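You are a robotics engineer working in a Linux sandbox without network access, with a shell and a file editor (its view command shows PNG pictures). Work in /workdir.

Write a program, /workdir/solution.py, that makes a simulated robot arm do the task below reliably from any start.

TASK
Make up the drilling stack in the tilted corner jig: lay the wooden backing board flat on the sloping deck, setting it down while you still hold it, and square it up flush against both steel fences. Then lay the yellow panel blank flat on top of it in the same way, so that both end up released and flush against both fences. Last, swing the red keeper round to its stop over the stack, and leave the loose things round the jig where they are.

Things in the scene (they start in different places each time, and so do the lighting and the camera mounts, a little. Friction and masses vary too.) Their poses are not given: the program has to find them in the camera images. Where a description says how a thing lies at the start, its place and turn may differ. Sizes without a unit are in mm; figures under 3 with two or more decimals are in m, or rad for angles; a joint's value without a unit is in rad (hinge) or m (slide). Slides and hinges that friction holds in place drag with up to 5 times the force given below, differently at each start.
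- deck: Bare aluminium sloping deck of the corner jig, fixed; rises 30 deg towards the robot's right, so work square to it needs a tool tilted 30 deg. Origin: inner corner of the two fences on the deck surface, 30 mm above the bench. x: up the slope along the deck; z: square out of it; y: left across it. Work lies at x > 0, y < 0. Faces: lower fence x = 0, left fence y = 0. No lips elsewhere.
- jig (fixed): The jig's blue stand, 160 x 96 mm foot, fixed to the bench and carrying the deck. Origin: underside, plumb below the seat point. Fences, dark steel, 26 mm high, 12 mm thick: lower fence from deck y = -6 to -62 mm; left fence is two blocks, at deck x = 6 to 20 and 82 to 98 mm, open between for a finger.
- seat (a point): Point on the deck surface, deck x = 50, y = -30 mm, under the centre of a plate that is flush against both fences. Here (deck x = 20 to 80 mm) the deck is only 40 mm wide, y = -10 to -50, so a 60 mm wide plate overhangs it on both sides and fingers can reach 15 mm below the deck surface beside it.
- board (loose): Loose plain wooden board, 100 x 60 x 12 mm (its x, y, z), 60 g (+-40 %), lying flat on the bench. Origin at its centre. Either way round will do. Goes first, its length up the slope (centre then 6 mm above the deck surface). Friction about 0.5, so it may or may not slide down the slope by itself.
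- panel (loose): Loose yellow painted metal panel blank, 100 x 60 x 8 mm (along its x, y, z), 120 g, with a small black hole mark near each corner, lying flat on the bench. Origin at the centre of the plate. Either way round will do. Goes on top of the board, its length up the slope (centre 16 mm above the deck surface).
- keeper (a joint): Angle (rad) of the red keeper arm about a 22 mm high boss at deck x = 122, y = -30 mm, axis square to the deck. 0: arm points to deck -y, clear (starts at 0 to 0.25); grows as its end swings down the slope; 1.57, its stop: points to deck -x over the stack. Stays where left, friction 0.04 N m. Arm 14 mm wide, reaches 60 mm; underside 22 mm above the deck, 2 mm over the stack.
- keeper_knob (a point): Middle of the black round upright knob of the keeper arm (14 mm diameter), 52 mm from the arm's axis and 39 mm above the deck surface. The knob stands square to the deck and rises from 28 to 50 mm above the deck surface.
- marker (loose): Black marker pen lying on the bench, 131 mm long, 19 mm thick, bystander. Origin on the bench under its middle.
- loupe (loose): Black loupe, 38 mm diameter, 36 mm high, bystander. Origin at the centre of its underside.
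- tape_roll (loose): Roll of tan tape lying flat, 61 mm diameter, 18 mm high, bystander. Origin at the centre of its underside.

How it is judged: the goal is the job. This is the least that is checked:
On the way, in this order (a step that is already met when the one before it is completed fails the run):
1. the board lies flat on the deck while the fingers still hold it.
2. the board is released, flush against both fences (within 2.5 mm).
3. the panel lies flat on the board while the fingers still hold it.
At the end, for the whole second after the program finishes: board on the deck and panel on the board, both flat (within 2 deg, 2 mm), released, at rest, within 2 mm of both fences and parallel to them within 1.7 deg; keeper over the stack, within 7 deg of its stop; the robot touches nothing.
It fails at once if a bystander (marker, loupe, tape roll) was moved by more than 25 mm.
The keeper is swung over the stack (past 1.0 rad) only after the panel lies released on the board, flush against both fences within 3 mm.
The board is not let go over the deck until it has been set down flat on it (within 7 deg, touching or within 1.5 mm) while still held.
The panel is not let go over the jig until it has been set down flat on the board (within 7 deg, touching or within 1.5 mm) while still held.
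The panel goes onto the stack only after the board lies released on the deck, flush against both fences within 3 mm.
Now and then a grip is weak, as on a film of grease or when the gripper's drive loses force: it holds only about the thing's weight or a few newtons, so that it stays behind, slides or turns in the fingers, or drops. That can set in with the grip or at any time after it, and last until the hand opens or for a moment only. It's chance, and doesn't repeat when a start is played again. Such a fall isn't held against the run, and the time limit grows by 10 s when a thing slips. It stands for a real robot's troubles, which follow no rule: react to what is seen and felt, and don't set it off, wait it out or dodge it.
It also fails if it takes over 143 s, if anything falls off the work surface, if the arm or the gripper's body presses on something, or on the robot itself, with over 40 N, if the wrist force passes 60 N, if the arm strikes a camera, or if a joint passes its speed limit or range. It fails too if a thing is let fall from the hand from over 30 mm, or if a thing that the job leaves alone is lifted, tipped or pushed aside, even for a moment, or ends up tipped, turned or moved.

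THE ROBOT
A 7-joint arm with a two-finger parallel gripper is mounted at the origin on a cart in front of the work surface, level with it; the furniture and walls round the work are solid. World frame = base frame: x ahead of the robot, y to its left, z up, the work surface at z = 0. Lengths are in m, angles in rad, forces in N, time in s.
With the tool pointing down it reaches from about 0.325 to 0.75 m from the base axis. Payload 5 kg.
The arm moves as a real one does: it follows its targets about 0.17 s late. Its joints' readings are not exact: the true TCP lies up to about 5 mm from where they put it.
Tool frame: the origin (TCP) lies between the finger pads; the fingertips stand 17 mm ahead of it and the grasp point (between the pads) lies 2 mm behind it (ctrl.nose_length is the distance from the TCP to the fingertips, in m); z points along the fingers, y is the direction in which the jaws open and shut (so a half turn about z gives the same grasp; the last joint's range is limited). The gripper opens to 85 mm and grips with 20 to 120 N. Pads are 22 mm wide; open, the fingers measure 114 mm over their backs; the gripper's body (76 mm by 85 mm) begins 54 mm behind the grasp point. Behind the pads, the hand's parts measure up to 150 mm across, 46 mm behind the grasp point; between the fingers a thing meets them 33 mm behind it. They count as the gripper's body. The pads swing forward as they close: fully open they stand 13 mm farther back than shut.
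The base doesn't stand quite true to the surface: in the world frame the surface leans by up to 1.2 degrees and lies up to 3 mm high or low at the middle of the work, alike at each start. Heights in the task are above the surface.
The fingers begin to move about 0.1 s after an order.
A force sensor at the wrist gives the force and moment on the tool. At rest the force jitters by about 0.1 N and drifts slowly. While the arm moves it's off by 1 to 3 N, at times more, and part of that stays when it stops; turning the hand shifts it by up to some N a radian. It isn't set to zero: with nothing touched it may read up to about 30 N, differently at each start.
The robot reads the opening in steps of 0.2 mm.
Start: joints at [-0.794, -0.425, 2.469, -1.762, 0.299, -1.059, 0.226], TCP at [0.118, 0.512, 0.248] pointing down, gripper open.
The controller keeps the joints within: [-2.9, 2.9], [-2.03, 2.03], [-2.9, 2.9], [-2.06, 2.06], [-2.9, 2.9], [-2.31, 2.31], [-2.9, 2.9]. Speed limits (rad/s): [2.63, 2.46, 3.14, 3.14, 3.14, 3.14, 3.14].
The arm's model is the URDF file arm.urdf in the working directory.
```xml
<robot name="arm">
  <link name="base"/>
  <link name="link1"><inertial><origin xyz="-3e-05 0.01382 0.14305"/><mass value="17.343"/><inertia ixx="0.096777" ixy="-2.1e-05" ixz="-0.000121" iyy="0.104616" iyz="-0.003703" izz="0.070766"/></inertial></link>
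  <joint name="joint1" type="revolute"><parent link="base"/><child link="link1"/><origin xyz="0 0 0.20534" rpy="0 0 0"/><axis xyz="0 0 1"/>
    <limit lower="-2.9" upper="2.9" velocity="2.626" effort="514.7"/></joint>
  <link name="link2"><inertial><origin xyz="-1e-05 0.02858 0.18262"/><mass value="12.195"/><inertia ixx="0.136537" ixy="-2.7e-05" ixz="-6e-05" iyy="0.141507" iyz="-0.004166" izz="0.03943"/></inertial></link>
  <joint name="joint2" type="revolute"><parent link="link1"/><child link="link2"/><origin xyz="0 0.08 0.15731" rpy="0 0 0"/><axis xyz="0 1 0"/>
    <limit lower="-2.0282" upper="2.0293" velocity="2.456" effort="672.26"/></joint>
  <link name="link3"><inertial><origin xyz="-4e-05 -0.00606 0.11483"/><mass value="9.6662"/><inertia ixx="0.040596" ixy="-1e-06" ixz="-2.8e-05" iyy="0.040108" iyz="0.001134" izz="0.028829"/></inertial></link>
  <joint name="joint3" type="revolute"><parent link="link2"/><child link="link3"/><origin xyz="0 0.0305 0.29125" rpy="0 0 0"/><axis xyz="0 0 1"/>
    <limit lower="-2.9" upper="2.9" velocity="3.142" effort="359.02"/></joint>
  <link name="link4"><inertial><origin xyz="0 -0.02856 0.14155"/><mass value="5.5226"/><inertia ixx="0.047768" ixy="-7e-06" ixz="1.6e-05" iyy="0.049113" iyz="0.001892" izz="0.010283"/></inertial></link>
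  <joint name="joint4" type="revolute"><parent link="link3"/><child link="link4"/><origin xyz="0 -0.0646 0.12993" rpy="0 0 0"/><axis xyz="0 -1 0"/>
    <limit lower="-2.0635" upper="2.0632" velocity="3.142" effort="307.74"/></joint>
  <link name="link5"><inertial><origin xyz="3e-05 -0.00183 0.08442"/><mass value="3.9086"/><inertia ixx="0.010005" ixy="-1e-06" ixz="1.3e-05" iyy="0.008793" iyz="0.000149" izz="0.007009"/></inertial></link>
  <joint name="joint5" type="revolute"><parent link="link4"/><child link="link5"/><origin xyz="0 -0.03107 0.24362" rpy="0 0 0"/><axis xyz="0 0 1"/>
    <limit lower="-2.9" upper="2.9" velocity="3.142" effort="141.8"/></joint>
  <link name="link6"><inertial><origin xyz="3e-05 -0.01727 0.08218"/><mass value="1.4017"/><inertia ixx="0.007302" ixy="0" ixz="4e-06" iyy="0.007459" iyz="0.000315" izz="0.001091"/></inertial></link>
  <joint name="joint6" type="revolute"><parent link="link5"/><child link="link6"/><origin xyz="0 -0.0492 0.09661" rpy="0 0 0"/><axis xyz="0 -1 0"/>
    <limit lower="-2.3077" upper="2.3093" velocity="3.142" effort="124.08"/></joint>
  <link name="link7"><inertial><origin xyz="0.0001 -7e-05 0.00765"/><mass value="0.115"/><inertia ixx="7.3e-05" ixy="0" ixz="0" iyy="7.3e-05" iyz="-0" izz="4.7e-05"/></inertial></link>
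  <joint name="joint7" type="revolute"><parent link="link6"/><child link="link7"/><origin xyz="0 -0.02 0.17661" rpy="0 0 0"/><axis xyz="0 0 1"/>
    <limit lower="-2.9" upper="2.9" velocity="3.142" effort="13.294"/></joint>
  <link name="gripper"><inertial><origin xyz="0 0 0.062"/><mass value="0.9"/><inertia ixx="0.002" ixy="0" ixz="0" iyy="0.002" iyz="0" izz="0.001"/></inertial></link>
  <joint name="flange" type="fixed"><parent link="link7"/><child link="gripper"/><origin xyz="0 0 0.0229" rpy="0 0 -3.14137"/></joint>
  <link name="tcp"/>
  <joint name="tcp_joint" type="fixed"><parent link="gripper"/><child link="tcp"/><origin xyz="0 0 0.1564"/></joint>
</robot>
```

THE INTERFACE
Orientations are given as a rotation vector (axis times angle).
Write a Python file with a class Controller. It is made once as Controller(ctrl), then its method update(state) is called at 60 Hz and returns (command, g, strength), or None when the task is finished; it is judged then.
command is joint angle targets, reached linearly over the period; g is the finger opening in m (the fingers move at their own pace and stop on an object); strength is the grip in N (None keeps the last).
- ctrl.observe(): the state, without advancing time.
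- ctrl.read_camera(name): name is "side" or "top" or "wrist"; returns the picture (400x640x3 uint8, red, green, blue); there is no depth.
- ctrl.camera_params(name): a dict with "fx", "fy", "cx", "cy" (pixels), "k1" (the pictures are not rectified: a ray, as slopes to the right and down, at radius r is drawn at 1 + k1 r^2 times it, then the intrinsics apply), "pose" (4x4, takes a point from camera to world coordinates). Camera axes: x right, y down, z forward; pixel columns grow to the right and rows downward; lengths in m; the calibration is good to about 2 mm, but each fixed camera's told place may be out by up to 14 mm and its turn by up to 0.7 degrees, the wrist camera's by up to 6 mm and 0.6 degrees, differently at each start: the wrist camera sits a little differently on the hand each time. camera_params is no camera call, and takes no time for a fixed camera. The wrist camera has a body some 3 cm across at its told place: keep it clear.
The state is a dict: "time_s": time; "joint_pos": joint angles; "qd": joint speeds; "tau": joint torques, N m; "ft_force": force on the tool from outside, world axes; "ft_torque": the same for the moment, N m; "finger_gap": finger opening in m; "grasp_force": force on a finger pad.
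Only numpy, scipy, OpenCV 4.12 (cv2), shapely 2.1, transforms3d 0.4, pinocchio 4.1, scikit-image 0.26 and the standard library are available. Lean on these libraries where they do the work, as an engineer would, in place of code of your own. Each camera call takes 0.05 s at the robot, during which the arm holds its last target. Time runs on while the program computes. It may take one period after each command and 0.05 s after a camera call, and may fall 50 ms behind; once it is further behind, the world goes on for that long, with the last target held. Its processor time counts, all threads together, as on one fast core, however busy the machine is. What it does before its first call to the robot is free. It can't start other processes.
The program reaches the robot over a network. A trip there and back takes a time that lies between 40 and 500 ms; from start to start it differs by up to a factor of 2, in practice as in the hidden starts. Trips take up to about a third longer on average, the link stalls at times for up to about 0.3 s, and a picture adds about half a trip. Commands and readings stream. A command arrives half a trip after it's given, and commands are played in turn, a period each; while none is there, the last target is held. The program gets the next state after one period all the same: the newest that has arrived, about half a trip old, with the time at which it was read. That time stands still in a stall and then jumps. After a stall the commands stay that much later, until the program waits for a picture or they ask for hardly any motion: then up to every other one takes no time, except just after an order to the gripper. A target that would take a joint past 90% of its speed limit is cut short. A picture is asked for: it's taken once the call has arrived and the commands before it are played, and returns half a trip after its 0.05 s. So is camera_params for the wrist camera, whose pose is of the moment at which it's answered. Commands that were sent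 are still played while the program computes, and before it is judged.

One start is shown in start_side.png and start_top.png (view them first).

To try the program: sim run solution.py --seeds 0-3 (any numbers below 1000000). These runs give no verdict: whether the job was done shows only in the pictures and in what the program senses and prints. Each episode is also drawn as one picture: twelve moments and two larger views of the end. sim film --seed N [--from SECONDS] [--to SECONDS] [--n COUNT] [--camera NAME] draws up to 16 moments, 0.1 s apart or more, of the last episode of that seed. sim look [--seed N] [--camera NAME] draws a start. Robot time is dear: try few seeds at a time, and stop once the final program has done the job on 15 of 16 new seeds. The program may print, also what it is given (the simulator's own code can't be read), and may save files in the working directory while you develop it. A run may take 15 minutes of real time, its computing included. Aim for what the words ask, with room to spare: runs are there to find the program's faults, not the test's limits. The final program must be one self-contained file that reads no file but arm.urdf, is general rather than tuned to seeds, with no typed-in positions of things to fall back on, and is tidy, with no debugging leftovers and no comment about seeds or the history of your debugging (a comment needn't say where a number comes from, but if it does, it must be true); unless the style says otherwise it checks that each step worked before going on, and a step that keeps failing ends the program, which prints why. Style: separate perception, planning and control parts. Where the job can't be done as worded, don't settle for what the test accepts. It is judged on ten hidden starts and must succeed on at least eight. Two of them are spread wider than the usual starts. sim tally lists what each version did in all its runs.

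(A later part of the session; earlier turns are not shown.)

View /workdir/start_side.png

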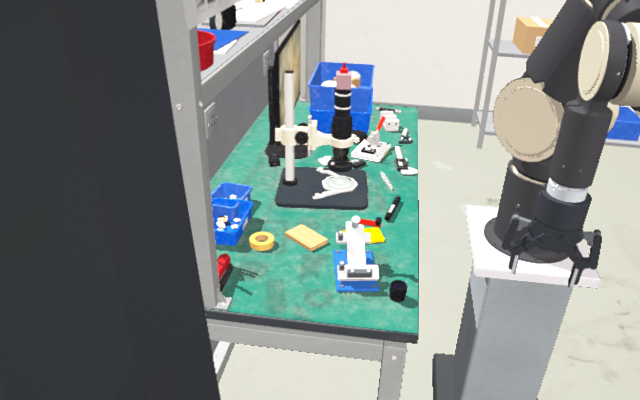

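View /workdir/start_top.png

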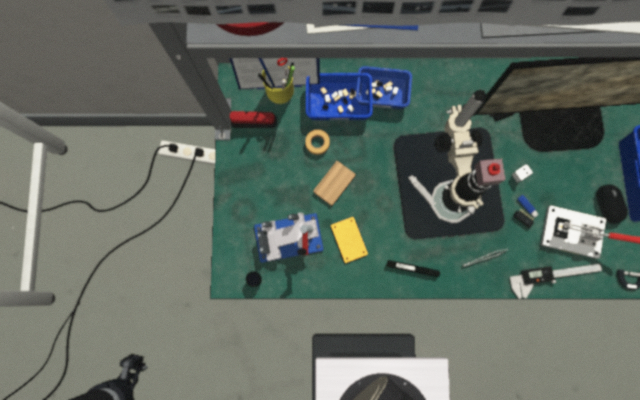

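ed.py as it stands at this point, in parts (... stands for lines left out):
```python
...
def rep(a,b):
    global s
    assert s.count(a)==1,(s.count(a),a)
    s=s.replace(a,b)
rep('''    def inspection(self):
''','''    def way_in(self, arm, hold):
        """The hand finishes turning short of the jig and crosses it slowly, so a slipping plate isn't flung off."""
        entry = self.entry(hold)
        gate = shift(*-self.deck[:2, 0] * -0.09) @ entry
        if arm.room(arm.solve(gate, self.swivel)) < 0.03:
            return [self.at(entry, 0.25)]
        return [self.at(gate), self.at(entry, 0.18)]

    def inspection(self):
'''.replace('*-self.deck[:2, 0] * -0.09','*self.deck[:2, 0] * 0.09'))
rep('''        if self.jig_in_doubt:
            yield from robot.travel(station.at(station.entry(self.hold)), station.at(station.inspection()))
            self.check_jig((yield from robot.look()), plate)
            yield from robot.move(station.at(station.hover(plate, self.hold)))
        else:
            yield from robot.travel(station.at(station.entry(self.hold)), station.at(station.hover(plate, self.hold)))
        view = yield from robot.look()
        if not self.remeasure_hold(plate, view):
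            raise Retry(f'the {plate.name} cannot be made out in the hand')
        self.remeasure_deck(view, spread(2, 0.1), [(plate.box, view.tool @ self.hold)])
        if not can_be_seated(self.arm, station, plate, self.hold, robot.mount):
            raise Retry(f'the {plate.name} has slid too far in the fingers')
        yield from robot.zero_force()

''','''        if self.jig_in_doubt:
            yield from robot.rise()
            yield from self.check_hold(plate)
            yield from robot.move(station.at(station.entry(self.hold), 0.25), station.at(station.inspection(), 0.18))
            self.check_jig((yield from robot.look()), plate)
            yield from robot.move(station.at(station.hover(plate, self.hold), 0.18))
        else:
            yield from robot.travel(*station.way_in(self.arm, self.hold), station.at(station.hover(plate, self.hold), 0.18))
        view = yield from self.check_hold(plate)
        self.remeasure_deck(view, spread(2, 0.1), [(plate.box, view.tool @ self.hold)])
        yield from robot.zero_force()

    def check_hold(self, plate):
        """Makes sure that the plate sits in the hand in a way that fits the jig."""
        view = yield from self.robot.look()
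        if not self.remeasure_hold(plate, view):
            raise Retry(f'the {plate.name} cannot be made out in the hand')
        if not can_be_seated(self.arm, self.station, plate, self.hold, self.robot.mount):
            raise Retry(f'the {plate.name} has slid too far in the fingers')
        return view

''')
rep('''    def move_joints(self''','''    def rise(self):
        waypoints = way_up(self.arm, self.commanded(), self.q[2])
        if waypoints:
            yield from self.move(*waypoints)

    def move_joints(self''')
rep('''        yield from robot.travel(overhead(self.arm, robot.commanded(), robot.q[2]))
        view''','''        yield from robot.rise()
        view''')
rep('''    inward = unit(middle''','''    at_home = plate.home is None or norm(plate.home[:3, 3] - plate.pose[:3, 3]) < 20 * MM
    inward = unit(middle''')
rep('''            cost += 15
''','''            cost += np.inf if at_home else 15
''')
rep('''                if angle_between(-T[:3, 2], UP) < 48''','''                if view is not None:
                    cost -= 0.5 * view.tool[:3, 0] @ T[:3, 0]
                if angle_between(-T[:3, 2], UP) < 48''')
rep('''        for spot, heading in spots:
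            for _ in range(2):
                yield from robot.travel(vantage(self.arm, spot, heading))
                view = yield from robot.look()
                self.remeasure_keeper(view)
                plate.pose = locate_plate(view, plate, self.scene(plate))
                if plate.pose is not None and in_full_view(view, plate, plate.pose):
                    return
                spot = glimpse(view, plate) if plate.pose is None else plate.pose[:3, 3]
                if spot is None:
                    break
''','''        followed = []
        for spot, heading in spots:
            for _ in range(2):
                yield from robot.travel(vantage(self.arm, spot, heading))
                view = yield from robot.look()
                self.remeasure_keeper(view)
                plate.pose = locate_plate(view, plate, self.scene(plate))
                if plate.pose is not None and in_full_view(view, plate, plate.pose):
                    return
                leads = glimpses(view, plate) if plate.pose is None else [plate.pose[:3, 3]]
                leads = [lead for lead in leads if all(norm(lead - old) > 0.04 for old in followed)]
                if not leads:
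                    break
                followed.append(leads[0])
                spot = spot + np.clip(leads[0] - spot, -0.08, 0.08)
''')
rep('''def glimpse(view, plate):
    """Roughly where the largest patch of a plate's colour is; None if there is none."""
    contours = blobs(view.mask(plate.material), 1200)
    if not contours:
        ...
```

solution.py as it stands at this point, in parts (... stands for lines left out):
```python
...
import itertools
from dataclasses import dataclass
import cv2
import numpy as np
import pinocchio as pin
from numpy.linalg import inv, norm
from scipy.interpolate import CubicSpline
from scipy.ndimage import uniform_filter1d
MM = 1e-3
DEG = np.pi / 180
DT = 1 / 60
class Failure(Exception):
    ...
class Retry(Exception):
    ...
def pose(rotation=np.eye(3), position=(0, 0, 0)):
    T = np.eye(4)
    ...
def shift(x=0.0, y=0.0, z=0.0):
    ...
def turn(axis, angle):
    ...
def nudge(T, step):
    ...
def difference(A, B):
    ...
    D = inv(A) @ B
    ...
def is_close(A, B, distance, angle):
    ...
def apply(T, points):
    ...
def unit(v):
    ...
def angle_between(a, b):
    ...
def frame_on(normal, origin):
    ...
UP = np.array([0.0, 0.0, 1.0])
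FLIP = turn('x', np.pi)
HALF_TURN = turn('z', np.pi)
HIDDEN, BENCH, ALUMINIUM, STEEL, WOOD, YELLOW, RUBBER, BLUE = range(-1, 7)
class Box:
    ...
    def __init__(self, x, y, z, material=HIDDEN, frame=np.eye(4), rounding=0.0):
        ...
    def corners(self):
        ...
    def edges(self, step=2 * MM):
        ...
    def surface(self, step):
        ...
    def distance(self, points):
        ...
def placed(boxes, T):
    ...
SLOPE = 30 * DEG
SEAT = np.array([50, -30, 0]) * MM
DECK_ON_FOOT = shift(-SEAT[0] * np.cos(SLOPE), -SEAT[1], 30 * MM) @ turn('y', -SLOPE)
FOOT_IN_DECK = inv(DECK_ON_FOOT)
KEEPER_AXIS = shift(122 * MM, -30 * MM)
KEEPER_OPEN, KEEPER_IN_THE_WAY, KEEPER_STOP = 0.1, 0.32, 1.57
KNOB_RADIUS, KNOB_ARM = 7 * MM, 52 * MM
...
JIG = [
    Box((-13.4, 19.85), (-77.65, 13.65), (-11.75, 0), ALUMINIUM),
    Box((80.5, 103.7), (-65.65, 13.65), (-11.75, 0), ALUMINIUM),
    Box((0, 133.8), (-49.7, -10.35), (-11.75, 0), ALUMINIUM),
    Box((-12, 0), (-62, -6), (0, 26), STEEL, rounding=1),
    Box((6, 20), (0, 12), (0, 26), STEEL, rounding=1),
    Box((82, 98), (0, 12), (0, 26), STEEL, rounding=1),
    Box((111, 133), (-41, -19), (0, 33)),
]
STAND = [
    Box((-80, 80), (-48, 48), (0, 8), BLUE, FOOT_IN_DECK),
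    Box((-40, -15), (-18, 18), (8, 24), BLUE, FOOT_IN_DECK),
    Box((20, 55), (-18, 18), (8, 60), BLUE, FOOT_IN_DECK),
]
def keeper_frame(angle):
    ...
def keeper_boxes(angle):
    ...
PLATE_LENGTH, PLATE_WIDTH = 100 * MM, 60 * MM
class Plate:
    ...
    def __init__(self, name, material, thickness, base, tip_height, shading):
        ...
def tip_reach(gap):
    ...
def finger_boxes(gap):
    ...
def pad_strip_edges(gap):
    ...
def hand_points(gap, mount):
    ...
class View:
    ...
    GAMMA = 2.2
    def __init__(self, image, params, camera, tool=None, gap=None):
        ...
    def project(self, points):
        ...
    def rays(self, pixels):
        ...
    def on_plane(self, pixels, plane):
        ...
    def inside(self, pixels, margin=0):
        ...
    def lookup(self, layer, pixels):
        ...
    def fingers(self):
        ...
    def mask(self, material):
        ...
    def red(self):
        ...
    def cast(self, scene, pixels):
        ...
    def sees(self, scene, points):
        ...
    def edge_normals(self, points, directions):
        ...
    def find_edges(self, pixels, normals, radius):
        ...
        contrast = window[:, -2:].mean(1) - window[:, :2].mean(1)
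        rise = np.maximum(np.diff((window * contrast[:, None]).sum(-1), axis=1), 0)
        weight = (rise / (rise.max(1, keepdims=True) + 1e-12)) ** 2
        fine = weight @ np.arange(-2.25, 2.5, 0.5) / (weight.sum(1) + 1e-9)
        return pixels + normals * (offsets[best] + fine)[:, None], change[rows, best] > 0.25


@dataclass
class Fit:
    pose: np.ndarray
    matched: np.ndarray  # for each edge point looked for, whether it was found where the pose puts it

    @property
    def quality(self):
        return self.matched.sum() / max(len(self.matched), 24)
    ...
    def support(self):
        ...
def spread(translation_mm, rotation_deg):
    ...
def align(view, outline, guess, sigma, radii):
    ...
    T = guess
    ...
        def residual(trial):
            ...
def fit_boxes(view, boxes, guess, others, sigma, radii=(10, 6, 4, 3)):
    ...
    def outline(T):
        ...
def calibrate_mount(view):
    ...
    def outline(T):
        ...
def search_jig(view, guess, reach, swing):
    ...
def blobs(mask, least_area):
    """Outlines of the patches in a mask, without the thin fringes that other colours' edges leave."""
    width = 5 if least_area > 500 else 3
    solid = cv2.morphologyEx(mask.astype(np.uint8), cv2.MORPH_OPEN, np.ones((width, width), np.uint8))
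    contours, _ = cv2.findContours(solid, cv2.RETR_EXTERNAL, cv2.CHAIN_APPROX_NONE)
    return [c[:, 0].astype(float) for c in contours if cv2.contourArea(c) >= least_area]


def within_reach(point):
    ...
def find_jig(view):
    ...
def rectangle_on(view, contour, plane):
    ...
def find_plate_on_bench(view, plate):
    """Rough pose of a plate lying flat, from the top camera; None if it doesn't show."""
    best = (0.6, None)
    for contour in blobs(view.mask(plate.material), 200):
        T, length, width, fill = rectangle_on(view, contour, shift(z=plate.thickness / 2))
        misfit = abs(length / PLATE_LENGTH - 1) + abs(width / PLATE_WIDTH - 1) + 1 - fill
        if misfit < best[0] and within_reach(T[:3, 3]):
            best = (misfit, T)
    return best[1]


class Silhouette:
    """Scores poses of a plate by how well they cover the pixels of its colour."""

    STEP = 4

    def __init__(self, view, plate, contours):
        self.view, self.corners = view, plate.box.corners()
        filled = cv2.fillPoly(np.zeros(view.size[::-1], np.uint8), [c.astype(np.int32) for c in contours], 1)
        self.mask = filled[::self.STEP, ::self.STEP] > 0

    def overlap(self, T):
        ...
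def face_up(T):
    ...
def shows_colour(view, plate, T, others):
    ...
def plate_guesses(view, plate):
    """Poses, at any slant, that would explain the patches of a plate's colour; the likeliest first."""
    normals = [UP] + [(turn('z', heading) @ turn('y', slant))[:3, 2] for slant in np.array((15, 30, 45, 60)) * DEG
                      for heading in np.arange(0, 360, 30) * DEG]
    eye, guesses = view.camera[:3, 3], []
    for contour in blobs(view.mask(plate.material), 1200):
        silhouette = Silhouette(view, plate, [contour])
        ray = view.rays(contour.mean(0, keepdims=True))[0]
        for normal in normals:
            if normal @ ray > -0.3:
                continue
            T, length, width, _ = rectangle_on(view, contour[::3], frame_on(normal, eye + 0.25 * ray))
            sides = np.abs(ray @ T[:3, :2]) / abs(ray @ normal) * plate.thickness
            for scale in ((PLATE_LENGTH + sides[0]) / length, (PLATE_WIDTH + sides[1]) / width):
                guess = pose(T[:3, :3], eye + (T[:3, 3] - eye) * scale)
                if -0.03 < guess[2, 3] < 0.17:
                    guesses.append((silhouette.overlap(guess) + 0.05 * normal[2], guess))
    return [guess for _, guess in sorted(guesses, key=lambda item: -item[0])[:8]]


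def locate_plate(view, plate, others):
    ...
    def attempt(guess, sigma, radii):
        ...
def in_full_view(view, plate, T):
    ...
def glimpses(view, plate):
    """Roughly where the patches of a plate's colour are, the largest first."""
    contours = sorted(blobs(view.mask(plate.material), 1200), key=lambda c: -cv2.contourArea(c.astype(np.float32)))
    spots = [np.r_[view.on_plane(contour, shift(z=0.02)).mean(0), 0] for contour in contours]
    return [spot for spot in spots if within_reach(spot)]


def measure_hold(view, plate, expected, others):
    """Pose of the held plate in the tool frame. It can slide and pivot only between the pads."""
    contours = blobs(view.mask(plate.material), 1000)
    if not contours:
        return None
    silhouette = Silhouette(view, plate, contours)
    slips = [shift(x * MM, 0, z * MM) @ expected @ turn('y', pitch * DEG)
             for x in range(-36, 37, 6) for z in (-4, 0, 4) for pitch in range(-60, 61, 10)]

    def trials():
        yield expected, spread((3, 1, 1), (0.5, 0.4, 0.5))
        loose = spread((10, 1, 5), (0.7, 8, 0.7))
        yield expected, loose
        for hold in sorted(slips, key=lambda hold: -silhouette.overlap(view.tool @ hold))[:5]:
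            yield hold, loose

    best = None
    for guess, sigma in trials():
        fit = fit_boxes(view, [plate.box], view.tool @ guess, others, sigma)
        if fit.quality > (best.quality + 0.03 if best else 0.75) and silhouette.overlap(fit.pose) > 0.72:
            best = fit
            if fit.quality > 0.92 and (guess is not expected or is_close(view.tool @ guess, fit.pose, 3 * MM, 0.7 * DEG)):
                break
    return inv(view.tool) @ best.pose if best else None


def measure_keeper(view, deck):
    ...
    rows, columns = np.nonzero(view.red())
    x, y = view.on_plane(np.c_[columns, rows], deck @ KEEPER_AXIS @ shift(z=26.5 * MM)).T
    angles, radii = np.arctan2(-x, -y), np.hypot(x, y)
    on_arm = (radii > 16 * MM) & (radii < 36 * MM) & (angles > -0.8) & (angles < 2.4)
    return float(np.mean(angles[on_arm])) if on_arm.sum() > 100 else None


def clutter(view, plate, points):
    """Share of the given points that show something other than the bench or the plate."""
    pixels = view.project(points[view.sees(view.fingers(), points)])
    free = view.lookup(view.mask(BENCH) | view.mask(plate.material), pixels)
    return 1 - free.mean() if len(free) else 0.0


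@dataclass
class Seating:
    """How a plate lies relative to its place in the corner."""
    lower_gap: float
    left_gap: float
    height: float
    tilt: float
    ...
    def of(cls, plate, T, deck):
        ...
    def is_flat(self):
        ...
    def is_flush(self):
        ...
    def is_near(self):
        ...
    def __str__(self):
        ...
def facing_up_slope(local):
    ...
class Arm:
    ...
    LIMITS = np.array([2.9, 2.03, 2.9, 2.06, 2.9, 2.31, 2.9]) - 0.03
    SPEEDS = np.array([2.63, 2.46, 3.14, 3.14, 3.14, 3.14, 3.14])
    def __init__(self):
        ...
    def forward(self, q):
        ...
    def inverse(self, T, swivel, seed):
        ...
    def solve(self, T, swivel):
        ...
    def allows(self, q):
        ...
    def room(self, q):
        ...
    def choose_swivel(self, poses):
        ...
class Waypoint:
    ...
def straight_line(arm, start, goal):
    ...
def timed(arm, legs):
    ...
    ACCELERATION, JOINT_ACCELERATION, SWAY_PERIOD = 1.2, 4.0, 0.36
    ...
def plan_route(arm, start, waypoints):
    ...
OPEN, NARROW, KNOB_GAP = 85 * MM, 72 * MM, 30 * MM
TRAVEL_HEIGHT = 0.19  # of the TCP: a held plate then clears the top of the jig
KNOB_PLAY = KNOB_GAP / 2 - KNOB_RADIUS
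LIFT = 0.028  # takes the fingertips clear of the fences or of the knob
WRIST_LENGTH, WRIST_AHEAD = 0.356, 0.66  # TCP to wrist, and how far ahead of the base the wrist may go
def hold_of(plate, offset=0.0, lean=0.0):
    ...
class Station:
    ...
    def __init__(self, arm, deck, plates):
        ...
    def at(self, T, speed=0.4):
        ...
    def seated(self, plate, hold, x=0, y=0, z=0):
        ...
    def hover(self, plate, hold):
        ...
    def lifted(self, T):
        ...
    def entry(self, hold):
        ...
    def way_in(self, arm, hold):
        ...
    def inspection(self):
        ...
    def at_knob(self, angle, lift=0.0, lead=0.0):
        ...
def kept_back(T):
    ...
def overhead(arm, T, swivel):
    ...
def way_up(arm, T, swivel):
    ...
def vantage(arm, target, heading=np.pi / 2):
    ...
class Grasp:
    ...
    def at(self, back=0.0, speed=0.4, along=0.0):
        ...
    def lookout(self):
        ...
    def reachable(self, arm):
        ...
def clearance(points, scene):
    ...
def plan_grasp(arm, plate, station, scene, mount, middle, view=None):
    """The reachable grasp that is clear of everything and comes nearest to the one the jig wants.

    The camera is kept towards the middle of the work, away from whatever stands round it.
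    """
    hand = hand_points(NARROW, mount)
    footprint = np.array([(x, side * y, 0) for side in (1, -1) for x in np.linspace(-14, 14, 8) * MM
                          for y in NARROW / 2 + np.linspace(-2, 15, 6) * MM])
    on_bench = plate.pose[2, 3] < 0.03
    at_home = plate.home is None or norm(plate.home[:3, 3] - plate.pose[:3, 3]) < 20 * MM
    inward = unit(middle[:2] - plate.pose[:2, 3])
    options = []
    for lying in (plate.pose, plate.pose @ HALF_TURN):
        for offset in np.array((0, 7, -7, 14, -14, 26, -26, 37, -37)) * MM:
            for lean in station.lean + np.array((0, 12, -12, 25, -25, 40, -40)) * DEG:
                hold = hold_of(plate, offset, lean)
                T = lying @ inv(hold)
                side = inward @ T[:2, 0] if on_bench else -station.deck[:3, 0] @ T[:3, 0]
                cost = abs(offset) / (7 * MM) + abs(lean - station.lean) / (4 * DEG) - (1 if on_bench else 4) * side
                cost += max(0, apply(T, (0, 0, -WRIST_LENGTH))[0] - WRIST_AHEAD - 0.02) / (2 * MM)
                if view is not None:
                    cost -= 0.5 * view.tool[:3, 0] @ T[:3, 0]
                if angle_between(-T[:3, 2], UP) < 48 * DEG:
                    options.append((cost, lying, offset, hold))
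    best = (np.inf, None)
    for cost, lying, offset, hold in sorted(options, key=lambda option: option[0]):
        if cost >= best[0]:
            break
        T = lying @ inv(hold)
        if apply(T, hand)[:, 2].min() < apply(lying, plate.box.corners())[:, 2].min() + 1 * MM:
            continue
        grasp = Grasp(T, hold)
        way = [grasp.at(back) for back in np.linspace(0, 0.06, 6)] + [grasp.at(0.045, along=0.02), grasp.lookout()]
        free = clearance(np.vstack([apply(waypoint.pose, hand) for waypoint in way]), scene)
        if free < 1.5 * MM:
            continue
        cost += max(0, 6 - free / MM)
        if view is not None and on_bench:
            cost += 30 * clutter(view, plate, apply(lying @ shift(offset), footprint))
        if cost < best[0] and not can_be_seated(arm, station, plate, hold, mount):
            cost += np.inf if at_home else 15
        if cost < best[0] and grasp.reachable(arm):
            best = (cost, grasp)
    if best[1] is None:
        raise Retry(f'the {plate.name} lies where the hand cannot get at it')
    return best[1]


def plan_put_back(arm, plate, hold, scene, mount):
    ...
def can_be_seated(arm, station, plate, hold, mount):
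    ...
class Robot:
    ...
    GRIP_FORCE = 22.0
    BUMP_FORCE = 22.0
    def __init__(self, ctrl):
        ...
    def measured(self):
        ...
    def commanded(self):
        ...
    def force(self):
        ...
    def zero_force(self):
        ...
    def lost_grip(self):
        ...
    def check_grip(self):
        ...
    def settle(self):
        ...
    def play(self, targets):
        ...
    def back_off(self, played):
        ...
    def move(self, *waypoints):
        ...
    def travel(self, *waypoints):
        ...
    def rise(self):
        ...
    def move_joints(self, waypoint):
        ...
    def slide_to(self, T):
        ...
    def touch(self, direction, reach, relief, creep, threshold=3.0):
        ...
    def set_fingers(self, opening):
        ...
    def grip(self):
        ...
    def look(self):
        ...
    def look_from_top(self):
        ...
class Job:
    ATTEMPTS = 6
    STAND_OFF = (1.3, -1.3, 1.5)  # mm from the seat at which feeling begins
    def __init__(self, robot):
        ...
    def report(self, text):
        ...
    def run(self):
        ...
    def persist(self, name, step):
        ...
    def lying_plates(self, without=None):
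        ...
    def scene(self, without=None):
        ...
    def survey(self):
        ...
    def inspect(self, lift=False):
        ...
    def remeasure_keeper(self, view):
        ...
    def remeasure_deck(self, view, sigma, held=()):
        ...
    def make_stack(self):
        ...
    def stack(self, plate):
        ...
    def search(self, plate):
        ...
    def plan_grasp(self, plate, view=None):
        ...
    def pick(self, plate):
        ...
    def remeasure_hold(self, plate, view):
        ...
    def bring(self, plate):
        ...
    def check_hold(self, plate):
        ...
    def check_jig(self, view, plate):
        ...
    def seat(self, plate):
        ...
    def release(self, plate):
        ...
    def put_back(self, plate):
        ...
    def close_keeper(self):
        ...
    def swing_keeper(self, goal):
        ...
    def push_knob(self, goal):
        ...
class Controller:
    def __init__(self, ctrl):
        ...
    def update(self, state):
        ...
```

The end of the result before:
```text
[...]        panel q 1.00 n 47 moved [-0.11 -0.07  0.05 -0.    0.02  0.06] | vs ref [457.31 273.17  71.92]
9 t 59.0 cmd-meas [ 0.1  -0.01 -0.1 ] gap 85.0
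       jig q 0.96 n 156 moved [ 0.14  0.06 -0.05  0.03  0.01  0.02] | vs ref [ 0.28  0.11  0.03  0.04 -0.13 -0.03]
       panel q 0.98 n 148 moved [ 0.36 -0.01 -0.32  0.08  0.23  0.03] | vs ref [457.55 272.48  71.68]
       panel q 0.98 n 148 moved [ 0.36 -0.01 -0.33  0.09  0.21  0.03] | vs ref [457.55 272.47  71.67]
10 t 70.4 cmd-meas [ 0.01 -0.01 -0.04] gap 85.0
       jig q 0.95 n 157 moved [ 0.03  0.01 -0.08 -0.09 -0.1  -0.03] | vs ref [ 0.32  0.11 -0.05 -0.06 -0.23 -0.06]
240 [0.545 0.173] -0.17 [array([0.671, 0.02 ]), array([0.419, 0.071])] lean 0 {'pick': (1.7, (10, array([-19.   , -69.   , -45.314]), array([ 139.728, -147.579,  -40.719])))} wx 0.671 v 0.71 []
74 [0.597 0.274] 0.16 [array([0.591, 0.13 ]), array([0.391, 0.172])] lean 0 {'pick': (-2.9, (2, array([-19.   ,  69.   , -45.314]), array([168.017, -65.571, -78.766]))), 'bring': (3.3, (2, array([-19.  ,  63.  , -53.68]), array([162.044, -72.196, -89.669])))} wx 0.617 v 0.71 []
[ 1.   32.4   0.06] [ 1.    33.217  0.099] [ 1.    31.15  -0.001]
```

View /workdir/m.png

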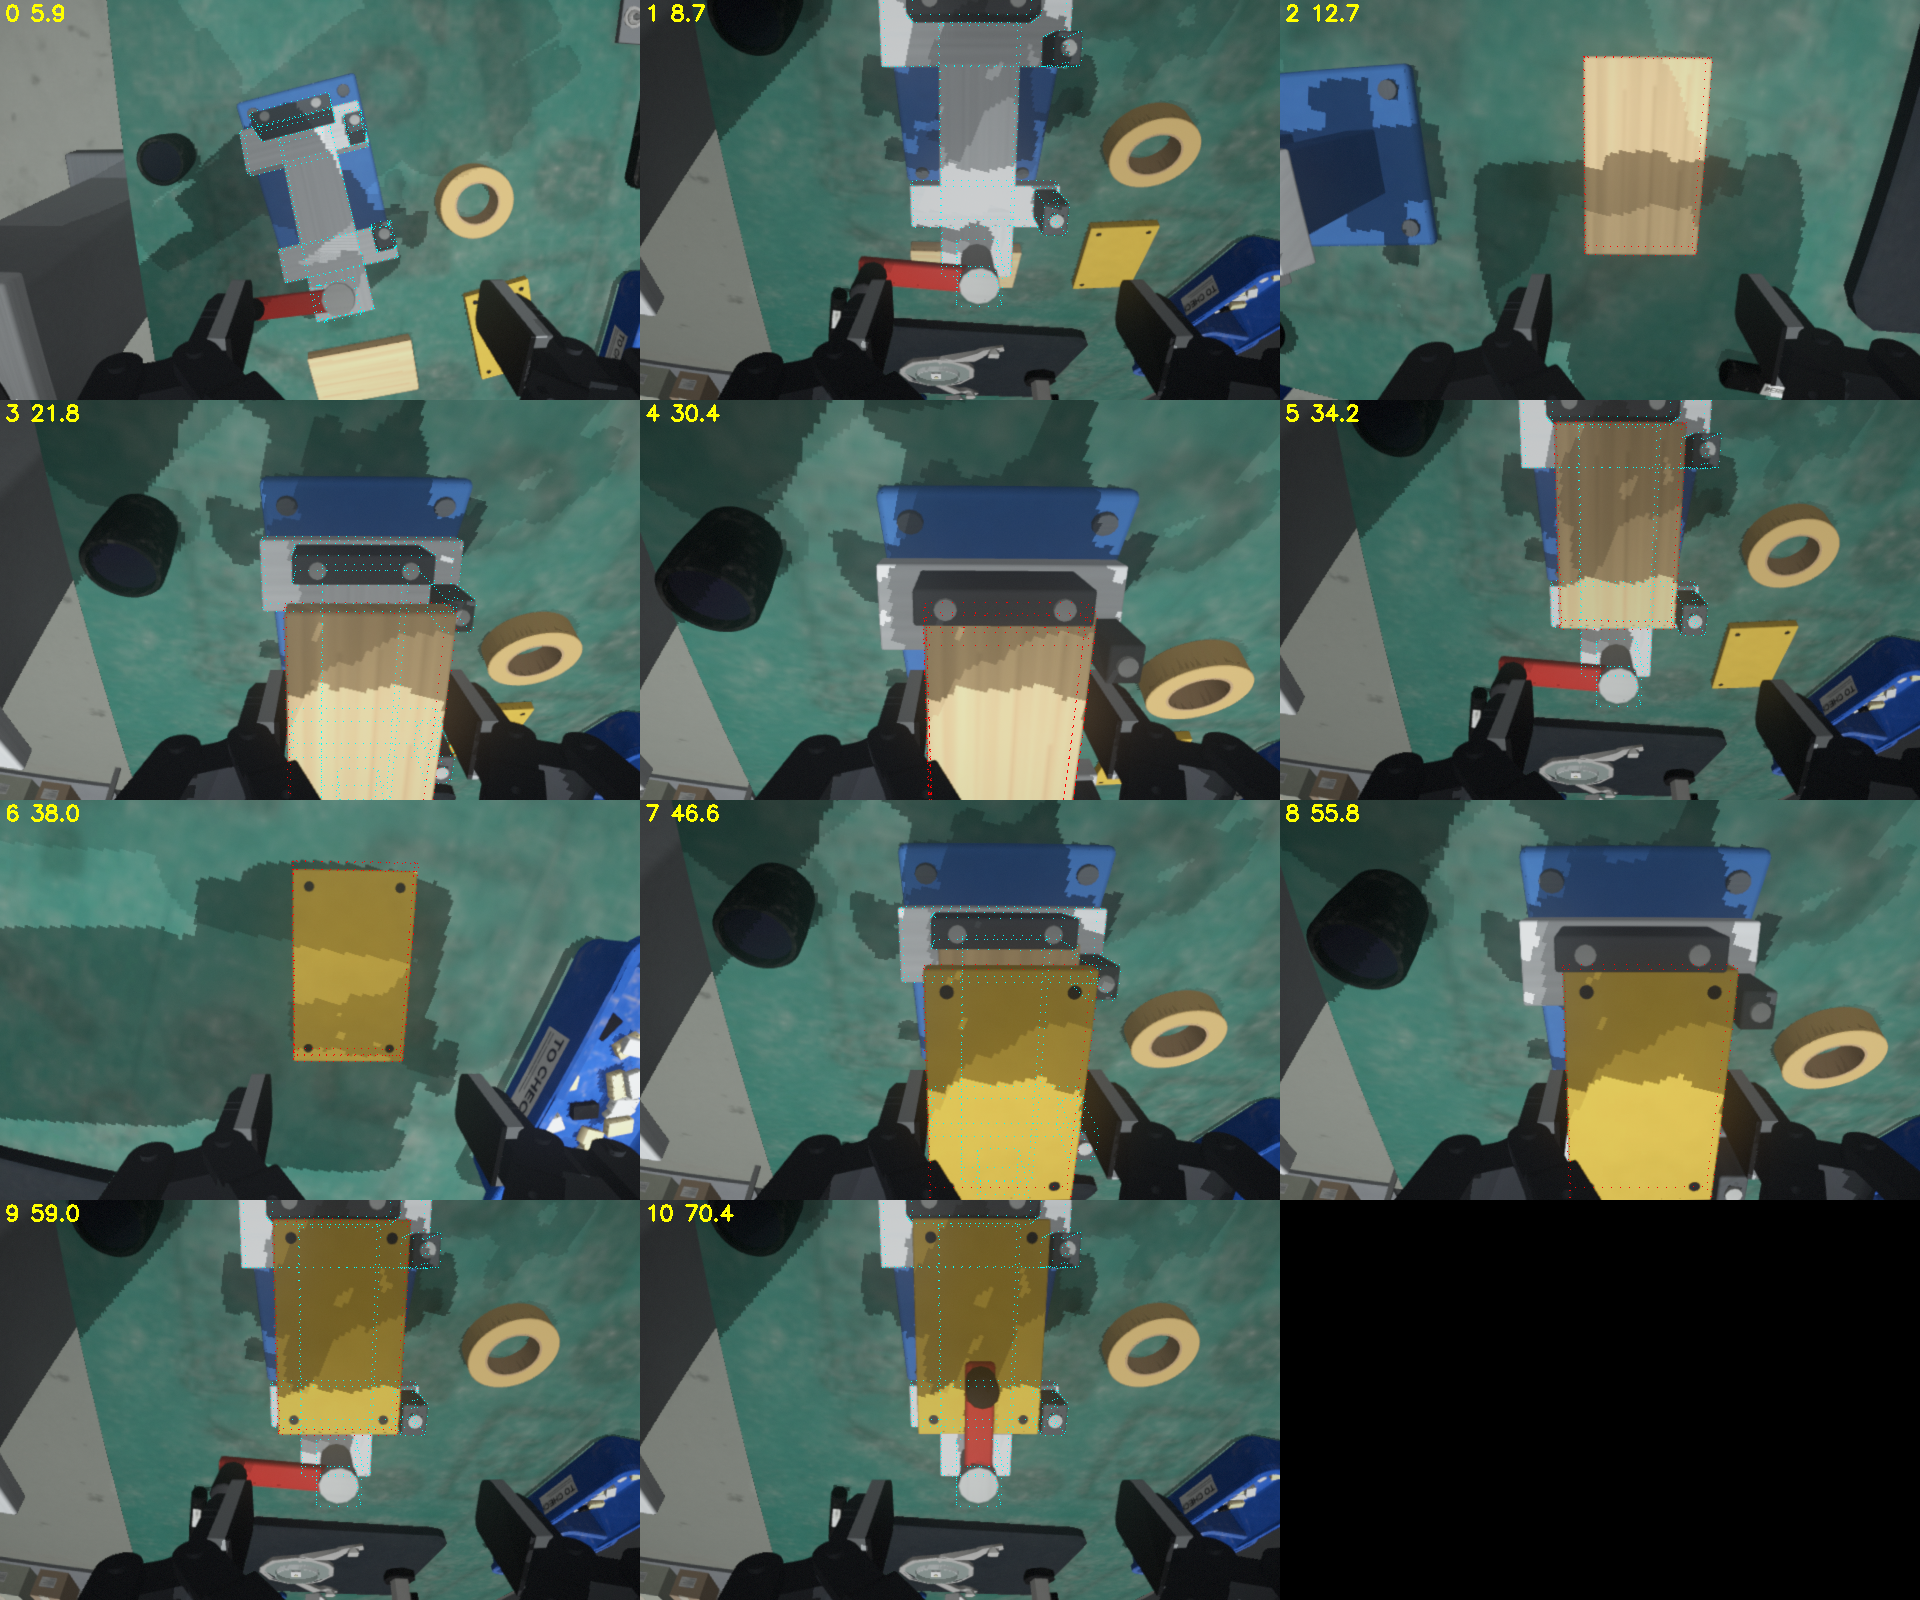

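```bash
cd /workdir; cat > t20.py <<'EOF'
from solution import *
import pickle,sys
np.set_printoptions(precision=2,suppress=True,linewidth=190)
L,V=pickle.load(open('d/r1392.pkl','rb'));v=V[2];w=View(v['im'],v['par'],v['cam'],v['tool'],v['gap'])
deck=V[1]['fits'][0][3];p=Plate('board',WOOD,12,0,2.5,.16);p.pose=v['fits'][0][3]
fp=np.array([(x, side * y, 0) for side in (1, -1) for x in np.linspace(-14, 14, 8) * MM for y in NARROW / 2 + np.linspace(-2, 15, 6) * MM])
hand=hand_points(NARROW,inv(v['tool'])@v['cam']);sc=placed(JIG+STAND+keeper_boxes(.1),deck)
for o in(0,7,-7,14,-14):
    h=hold_of(p,o*MM);g=Grasp(p.pose@inv(h),h)
    print(o,clutter(w,p,apply(p.pose@shift(o*MM),fp)),[round(clearance(apply(x.pose,hand),sc)*1e3,1) for x in [g.at(b) for b in np.linspace(0,.06,6)]+[g.at(.045,along=.02),g.lookout()]])
cv2.imwrite('m.png',np.hstack([w.image[...,::-1],np.dstack([w.mask(BENCH)*255]*3).astype(np.uint8)]))
EOF
python t20.py
```

```text
0 0.09375 [np.float64(51.3), np.float64(51.3), np.float64(51.3), np.float64(51.9), np.float64(54.9), np.float64(60.2), np.float64(54.5), np.float64(63.7)]
7 0.07291666666666663 [np.float64(51.6), np.float64(51.5), np.float64(51.5), np.float64(52.1), np.float64(55.1), np.float64(60.3), np.float64(54.7), np.float64(64.2)]
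-7 0.10416666666666663 [np.float64(51.4), np.float64(51.3), np.float64(51.4), np.float64(51.9), np.float64(54.9), np.float64(60.2), np.float64(54.3), np.float64(63.5)]
14 0.02083333333333337 [np.float64(51.8), np.float64(51.8), np.float64(51.8), np.float64(52.3), np.float64(55.3), np.float64(60.5), np.float64(54.9), np.float64(65.4)]
-14 0.10416666666666663 [np.float64(51.4), np.float64(51.4), np.float64(51.4), np.float64(51.9), np.float64(54.9), np.float64(60.2), np.float64(54.1), np.float64(63.3)]
```

```bash
cd /workdir; python - <<'EOF'
s=open('solution.py').read()
def rep(a,b):
    global s
    assert s.count(a)==1,(s.count(a),a)
    s=s.replace(a,b)
rep("        way = [grasp.at(back) for back in np.linspace(0, 0.06, 6)] + [grasp.at(0.045, along=0.02), grasp.lookout()]\n",
"        way = [grasp.at(back) for back in np.linspace(0, 0.06, 6)]\n        way += [grasp.at(0.025 + along, along=along) for along in np.linspace(0.01, 0.04, 4)]\n")
rep("""    free = view.lookup(view.mask(BENCH) | view.mask(plate.material), pixels)
    return 1 - free.mean() if len(free) else 0.0
""","""    free = (view.mask(BENCH) | view.mask(plate.material)).astype(np.uint8)
    free = cv2.morphologyEx(free, cv2.MORPH_CLOSE, np.ones((9, 9), np.uint8))
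    return 1 - view.lookup(free, pixels).mean() if len(pixels) else 0.0
""")
rep('''    """Outlines of the patches in a mask, without the thin fringes that other colours' edges leave."""''','''    """Outlines of the patches in a mask, largest first, without the fringes that other colours' edges leave."""''')
rep("    return [c[:, 0].astype(float) for c in contours if cv2.contourArea(c) >= least_area]","    return [c[:, 0].astype(float) for c in sorted(contours, key=cv2.contourArea, reverse=True)\n            if cv2.contourArea(c) >= least_area]")
rep("    contours = sorted(blobs(view.mask(plate.material), 1200), key=lambda c: -cv2.contourArea(c.astype(np.float32)))\n","    contours = blobs(view.mask(plate.material), 1200)\n")
rep("Silhouette(view, plate, contours)","Silhouette(view, plate, contours[0])")
rep("Silhouette(view, plate, [contour])","Silhouette(view, plate, contour)")
rep("    def __init__(self, view, plate, contours):","    def __init__(self, view, plate, contour):")
rep("[c.astype(np.int32) for c in contours], 1)","[contour.astype(np.int32)], 1)")
rep("by how well they cover the pixels of its colour","by how well they cover a patch in the picture")
open('solution.py','w').write(s)
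EOF
python t20.py | cut -c1-30; OMP_NUM_THREADS=1 python off.py "[74,135,240]"
cat > t21.py <<'EOF'
from solution import *
import pickle,glob
np.set_printoptions(precision=2,suppress=True,linewidth=190)
for f in sorted(glob.glob('d/r*.pkl')):
    try: L,V=pickle.load(open(f,'rb'))
    except Exception as e: continue
    o=[]
    for v in V:
        if abs(v['gap']-.06)<.003 and 'fits' in v:
            n,m,g,p,q,c=v['fits'][0]
            if n>1: continue
            w=View(v['im'],v['par'],v['cam'],v['tool'],v['gap']);pl=Plate('',m,12 if m==3 else 8,0,0,.1)
            b=blobs(w.mask(m),1000)
            o.append(Silhouette(w,pl,b[0]).overlap(p) if b else -1)
    print(f,np.array(o))
EOF
python t21.py
```

```text
0 0.07291666666666663 [np.floa
7 0.0625 [np.float64(51.6), np
-7 0.08333333333333337 [np.flo
14 0.02083333333333337 [np.flo
-14 0.08333333333333337 [np.fl
[ 1.    31.872  0.096] [ 1.    33.1    0.146] [ 1.   31.15  0.06]
d/r103.pkl [0.95 0.89 0.95 0.91]
d/r1153.pkl [0.89 0.93 0.91 0.94 0.95 0.95]
d/r1174.pkl [0.9  0.86 0.92 0.92]
d/r1392.pkl [0.87 0.74 0.93 0.9 ]
d/r1591.pkl [0.96 0.91 0.94 0.91]
d/r1650.pkl [0.94 0.94 0.87]
d/r2083.pkl [0.97 0.93 0.95 0.93]
d/r250.pkl [0.95 0.86 0.94 0.92]
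d/r2592.pkl [0.94 0.89 0.94 0.94 0.92 0.94 0.93 0.9 ]
d/r2632.pkl [0.94 0.87 0.95 0.92]
d/r2815.pkl [0.96 0.83 0.95 0.93]
d/r2932.pkl [0.93 0.84 0.94 0.91]
d/r3744.pkl []
d/r397070.pkl [0.95 0.87 0.94 0.92]
d/r4498.pkl [0.95 0.88 0.95 0.92]
d/r5942.pkl [0.89 0.83 0.89 0.88]
d/r6249.pkl [0.95 0.88 0.95 0.92]
d/r6911.pkl [0.9  0.84 0.94 0.91]
d/r6914.pkl [0.92 0.86 0.92 0.89]
```

View /workdir/m.png

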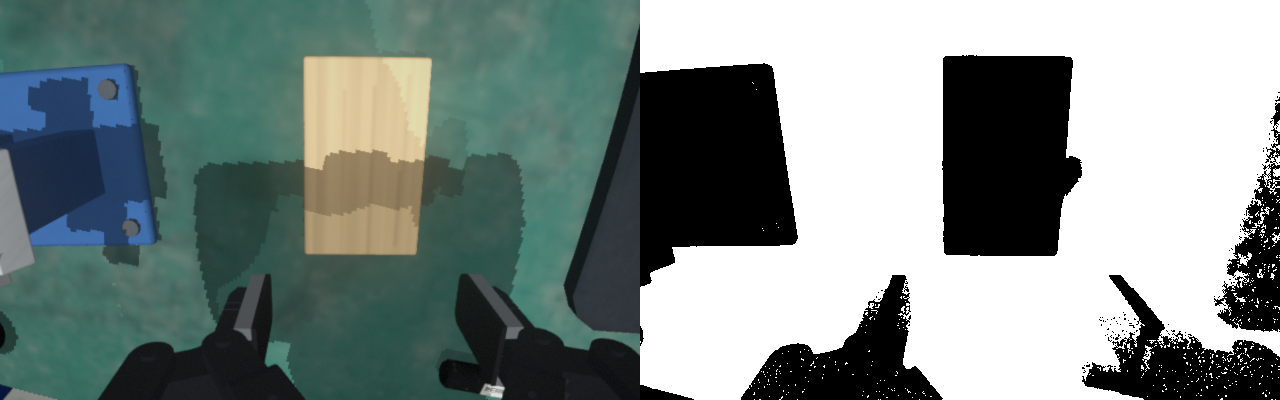

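```bash
cd /workdir; python - <<'EOF'
import re
s=open('solution.py').read()
def rep(a,b):
    global s
    assert s.count(a)==1,(s.count(a),a)
    s=s.replace(a,b)
i=s.index('def clutter(');j=s.index('@dataclass\nclass Seating')
s=s[:i]+'''def clutter(view, scene, points):
    """Share of the points that should show bare bench, stained or shaded as it may be, but don't."""
    pixels = view.project(points)
    pixels = pixels[view.inside(pixels) & (view.cast(scene + view.fingers(), pixels)[1] == BENCH)]
    r, g, b = (view.lookup(layer, pixels) for layer in view.log)
    return np.sum((g - r < 0) | (g - b < 0) | (g < np.log(30))) / len(points)


'''+s[j:]
rep("30 * clutter(view, plate, apply(","30 * clutter(view, scene + [(plate.box, lying)], apply(")
rep("silhouette.overlap(fit.pose) > 0.72","silhouette.overlap(fit.pose) > 0.7")
open('solution.py','w').write(s)
EOF
cat > t22.py <<'EOF'
from solution import *
import pickle,glob
np.set_printoptions(precision=2,suppress=True,linewidth=190)
fp=np.array([(x, side * y, 0) for side in (1, -1) for x in np.linspace(-14, 14, 8) * MM for y in NARROW / 2 + np.linspace(-2, 15, 6) * MM])
ims=[]
for f in sorted(glob.glob('d/r*.pkl')):
    L,V=pickle.load(open(f,'rb'))
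    for v in V:
        if abs(v['gap']-.072)<.003 and 'fits' in v:
            n,m,g,p,q,c=max(v['fits'],key=lambda f:f[4])
            if n>1 or q<.8 or p[2,3]>.03: continue
            w=View(v['im'],v['par'],v['cam'],v['tool'],v['gap']);pl=Plate('',m,12 if m==3 else 8,0,0,.1)
            c=[clutter(w,[(pl.box,p)],apply(p@shift(o*MM),fp)) for o in(-14,0,14)]
            if max(c)>0: print(f,v['t'],np.array(c))
            r,g,b=w.log;im=v['im'][...,::-1].copy();im[(g-r<0)|(g-b<0)|(g<np.log(30))]//=np.array([3,3,1],np.uint8);im[(g-r<0)|(g-b<0)|(g<np.log(30)),2]=255;ims.append(cv2.resize(im,(320,200)))
ims=ims[:36]
cv2.imwrite('m.png',np.vstack([np.hstack(ims[i:i+6]) for i in range(0,len(ims),6)]))
EOF
python t22.py
```

View /workdir/m.png

```text
d/r1153.pkl 25.0583 [0.   0.   0.19]
d/r1153.pkl 28.275 [0.   0.   0.09]
d/r1153.pkl 33.7667 [0.   0.   0.17]
d/r1153.pkl 40.2333 [0.   0.   0.12]
d/r1153.pkl 83.0917 [0.17 0.5  0.77]
d/r1153.pkl 87.575 [0.21 0.6  0.85]
```

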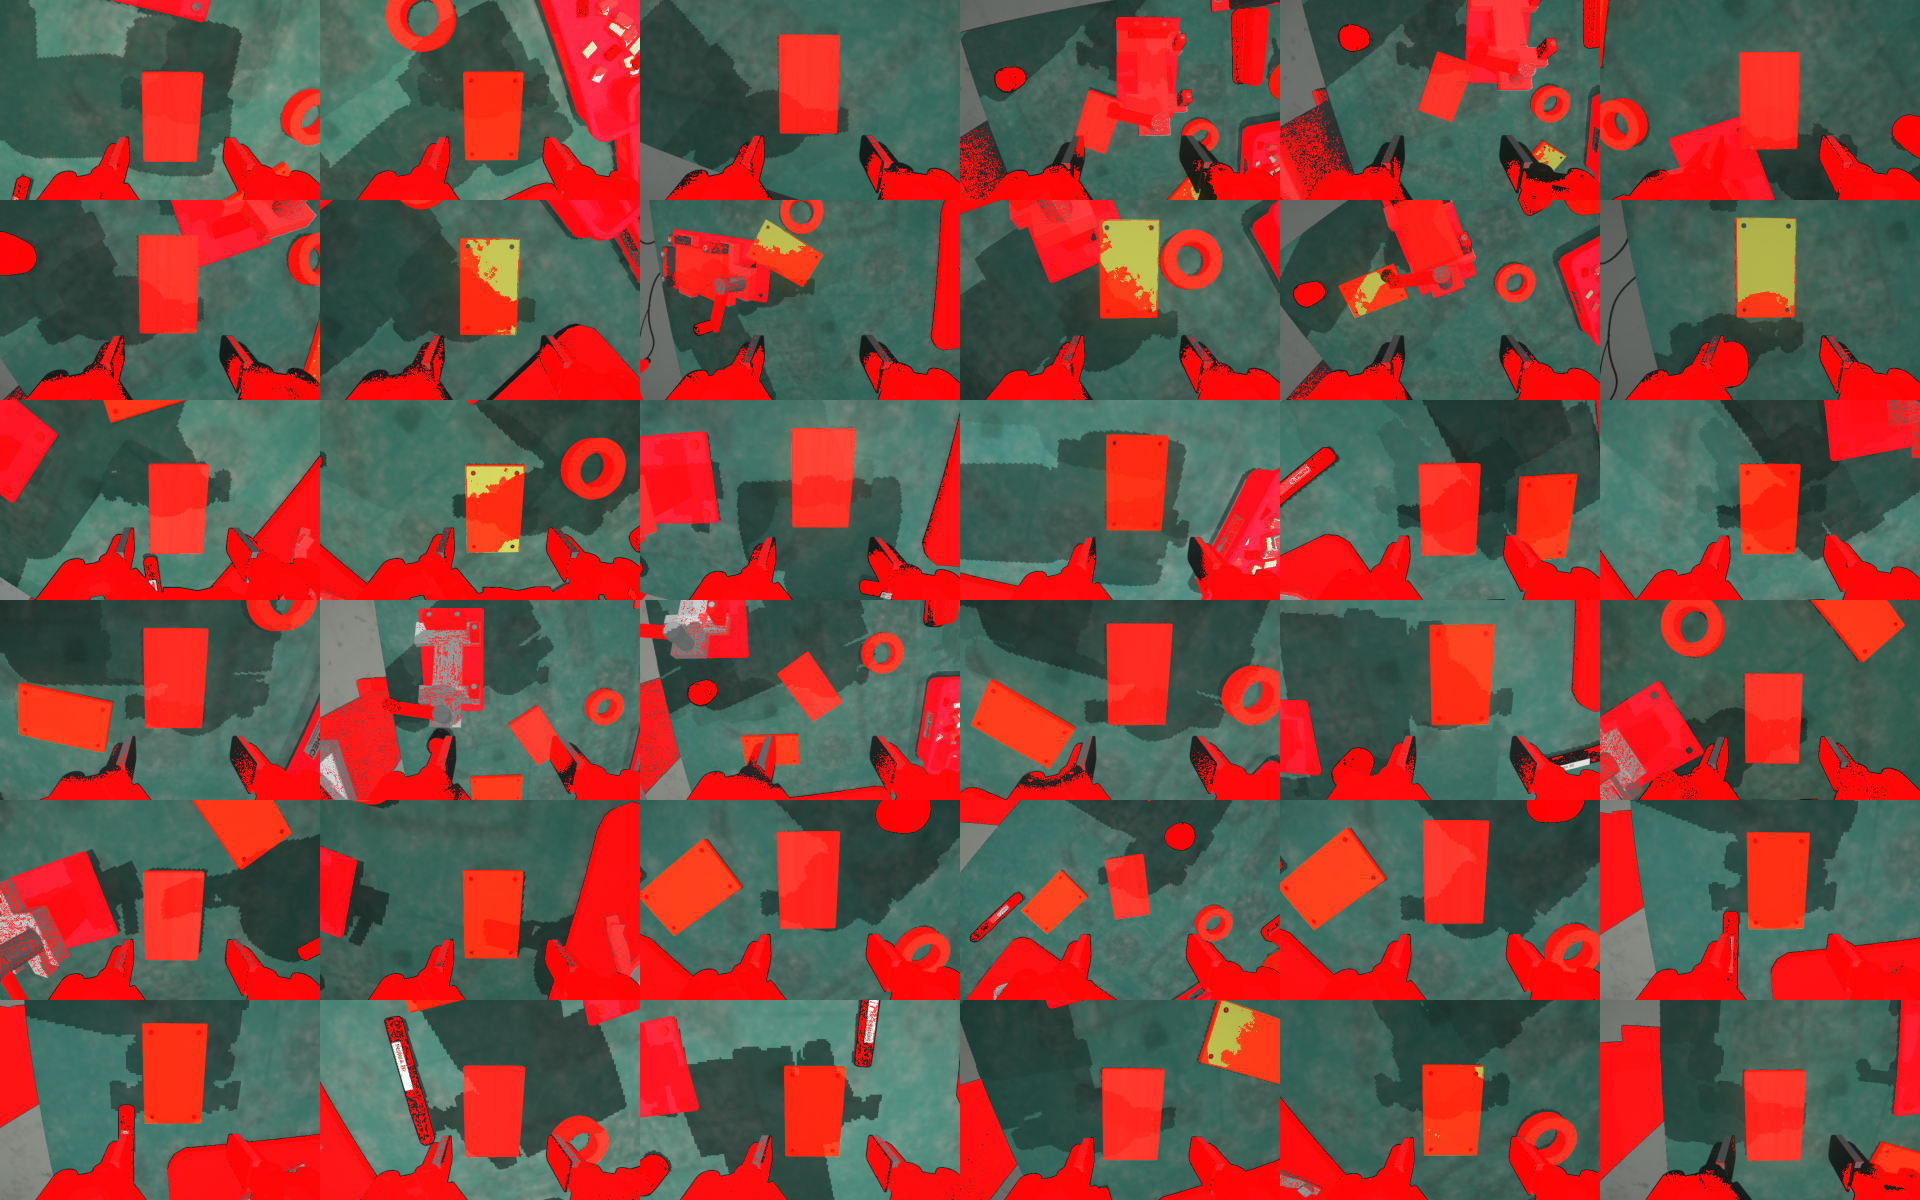

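```bash
cd /workdir; F='touch True\|mount \[\|drawn'
(cat solution.py wrap.py inj.py; echo "INJ={1:0.05,3:6.0}") > devi.py; sim run devi.py --seeds 16 | grep -v "$F"
(cat solution.py wrap.py inj.py; echo "INJ={1:4.3}") > devi.py; sim run devi.py --seeds 17 | grep -v "$F"
(cat solution.py wrap.py inj.py; echo "INJ={2:3.8}") > devi.py; sim run devi.py --seeds 18 | grep -v "$F"
```

```text
seed 16: ran (81.15 s, 2.49 s of it while the program computed)
  peaks (forces smoothed over 0.04 s; joint_speed as a share of its limit): {'wrist_N': 27.09, 'joint_speed': 0.7}
  printed:
          grip 16.1 s gap 59.5 [-6.34 -1.1  25.11] hold [-0.   0.   8.4]
       INJECT 16.1 [0.45 0.11 0.02]
      17.4 s  making the stack: the plate slipped out of the fingers
          grip 26.4 s gap 59.5 [-6.58 -0.08 26.27] hold [-0.   0.   8.4]
          hold [ 0.3   0.15 -0.03 -0.13  0.19 -0.  ] 0.98 92
          hold [-0.18  0.04 -0.27  0.19  0.65  0.05] 0.85 93
          hold [ 0.   -0.01  0.03  0.1   0.03  0.03] 1.00 88
          hold [ 0.   -0.11  0.18  0.01  0.05 -0.  ] 0.95 39
      44.4 s  board set down: height -0.5 mm, tilt 0.1 deg
      47.9 s  board released: gaps -0.0 and 0.0 mm, height -0.1 mm, tilt 0.1 deg, skew 0.0 deg
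          grip 55.1 s gap 59.3 [-6.61  1.05 25.34] hold [-0.   0.   9.7]
          hold [-0.08  0.05  0.04  0.03  0.08 -0.03] 0.99 74
       INJECT 61.625 [0.52 0.27 0.09]
          hold [-0.86 -0.05 -1.76 -0.11 -0.1   0.03] 0.94 51
      65.7 s  panel set down: height -0.0 mm, tilt 0.2 deg
      68.8 s  panel released: gaps -0.0 and 0.1 mm, height -0.0 mm, tilt 0.2 deg, skew 0.0 deg
      79.6 s  keeper at 90 deg
      79.6 s  done
       log 3445 lean 0.0 swivel -2.220446049250313e-16 jig [0.55 0.29 0.03]
1 run
seed 17: ran (48.14 s, 2.96 s of it while the program computed)
  peaks (forces smoothed over 0.04 s; joint_speed as a share of its limit): {'wrist_N': 18.96, 'joint_speed': 0.7}
  printed:
          grip 16.3 s gap 59.5 [-4.03 -1.06 18.75] hold [-0.   0.   8.4]
       INJECT 20.6 [0.54 0.29 0.1 ]
          hold [-4.81  0.06 -6.01  0.22  0.25  0.12] 0.96 109
      22.7 s  making the stack: the plate slipped out of the fingers
      46.4 s  giving up: the board is lost
       log 7277 lean 0.0 swivel -2.220446049250313e-16 jig [0.57 0.31 0.03]
1 run
seed 18: ran (82.93 s, 2.43 s of it while the program computed)
  peaks (forces smoothed over 0.04 s; joint_speed as a share of its limit): {'wrist_N': 26.21, 'joint_speed': 0.7}
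  printed:
          grip 17.1 s gap 59.5 [-5.67 -1.21 25.4 ] hold [-0.   0.   8.4]
          hold [-0.01 -0.12 -0.5  -0.03  0.01 -0.04] 0.99 91
          hold [-0.   -0.09  0.    0.    0.07 -0.  ] 1.00 53
      30.0 s  board set down: height 0.2 mm, tilt 0.1 deg
      33.4 s  board released: gaps 0.1 and 0.1 mm, height 0.0 mm, tilt 0.3 deg, skew -0.0 deg
          grip 40.6 s gap 59.3 [-2.32  0.23 10.07] hold [-0.   0.   9.7]
      41.9 s  making the stack: the plate slipped out of the fingers
          grip 49.5 s gap 59.3 [-1.12 -0.29  4.67] hold [-0.   0.   9.7]
          hold [-0.42 -0.05 -0.11 -0.01 -0.01  0.  ] 1.00 82
          hold [-0.03  0.02 -0.11 -0.02  0.01 -0.03] 1.00 80
          hold [-0.01 -0.05  0.05  0.05  0.   -0.01] 0.97 80
          hold [ 0.08 -0.01  0.01 -0.    0.01  0.11] 1.00 47
      66.8 s  panel set down: height 0.0 mm, tilt 0.1 deg
      70.0 s  panel released: gaps 0.1 and 0.0 mm, height -0.0 mm, tilt 0.3 deg, skew 0.0 deg
      81.3 s  keeper at 90 deg
      81.3 s  done
       log 3209 lean 0.0 swivel 1.1999999999999995 jig [0.57 0.36 0.03]
1 run
```

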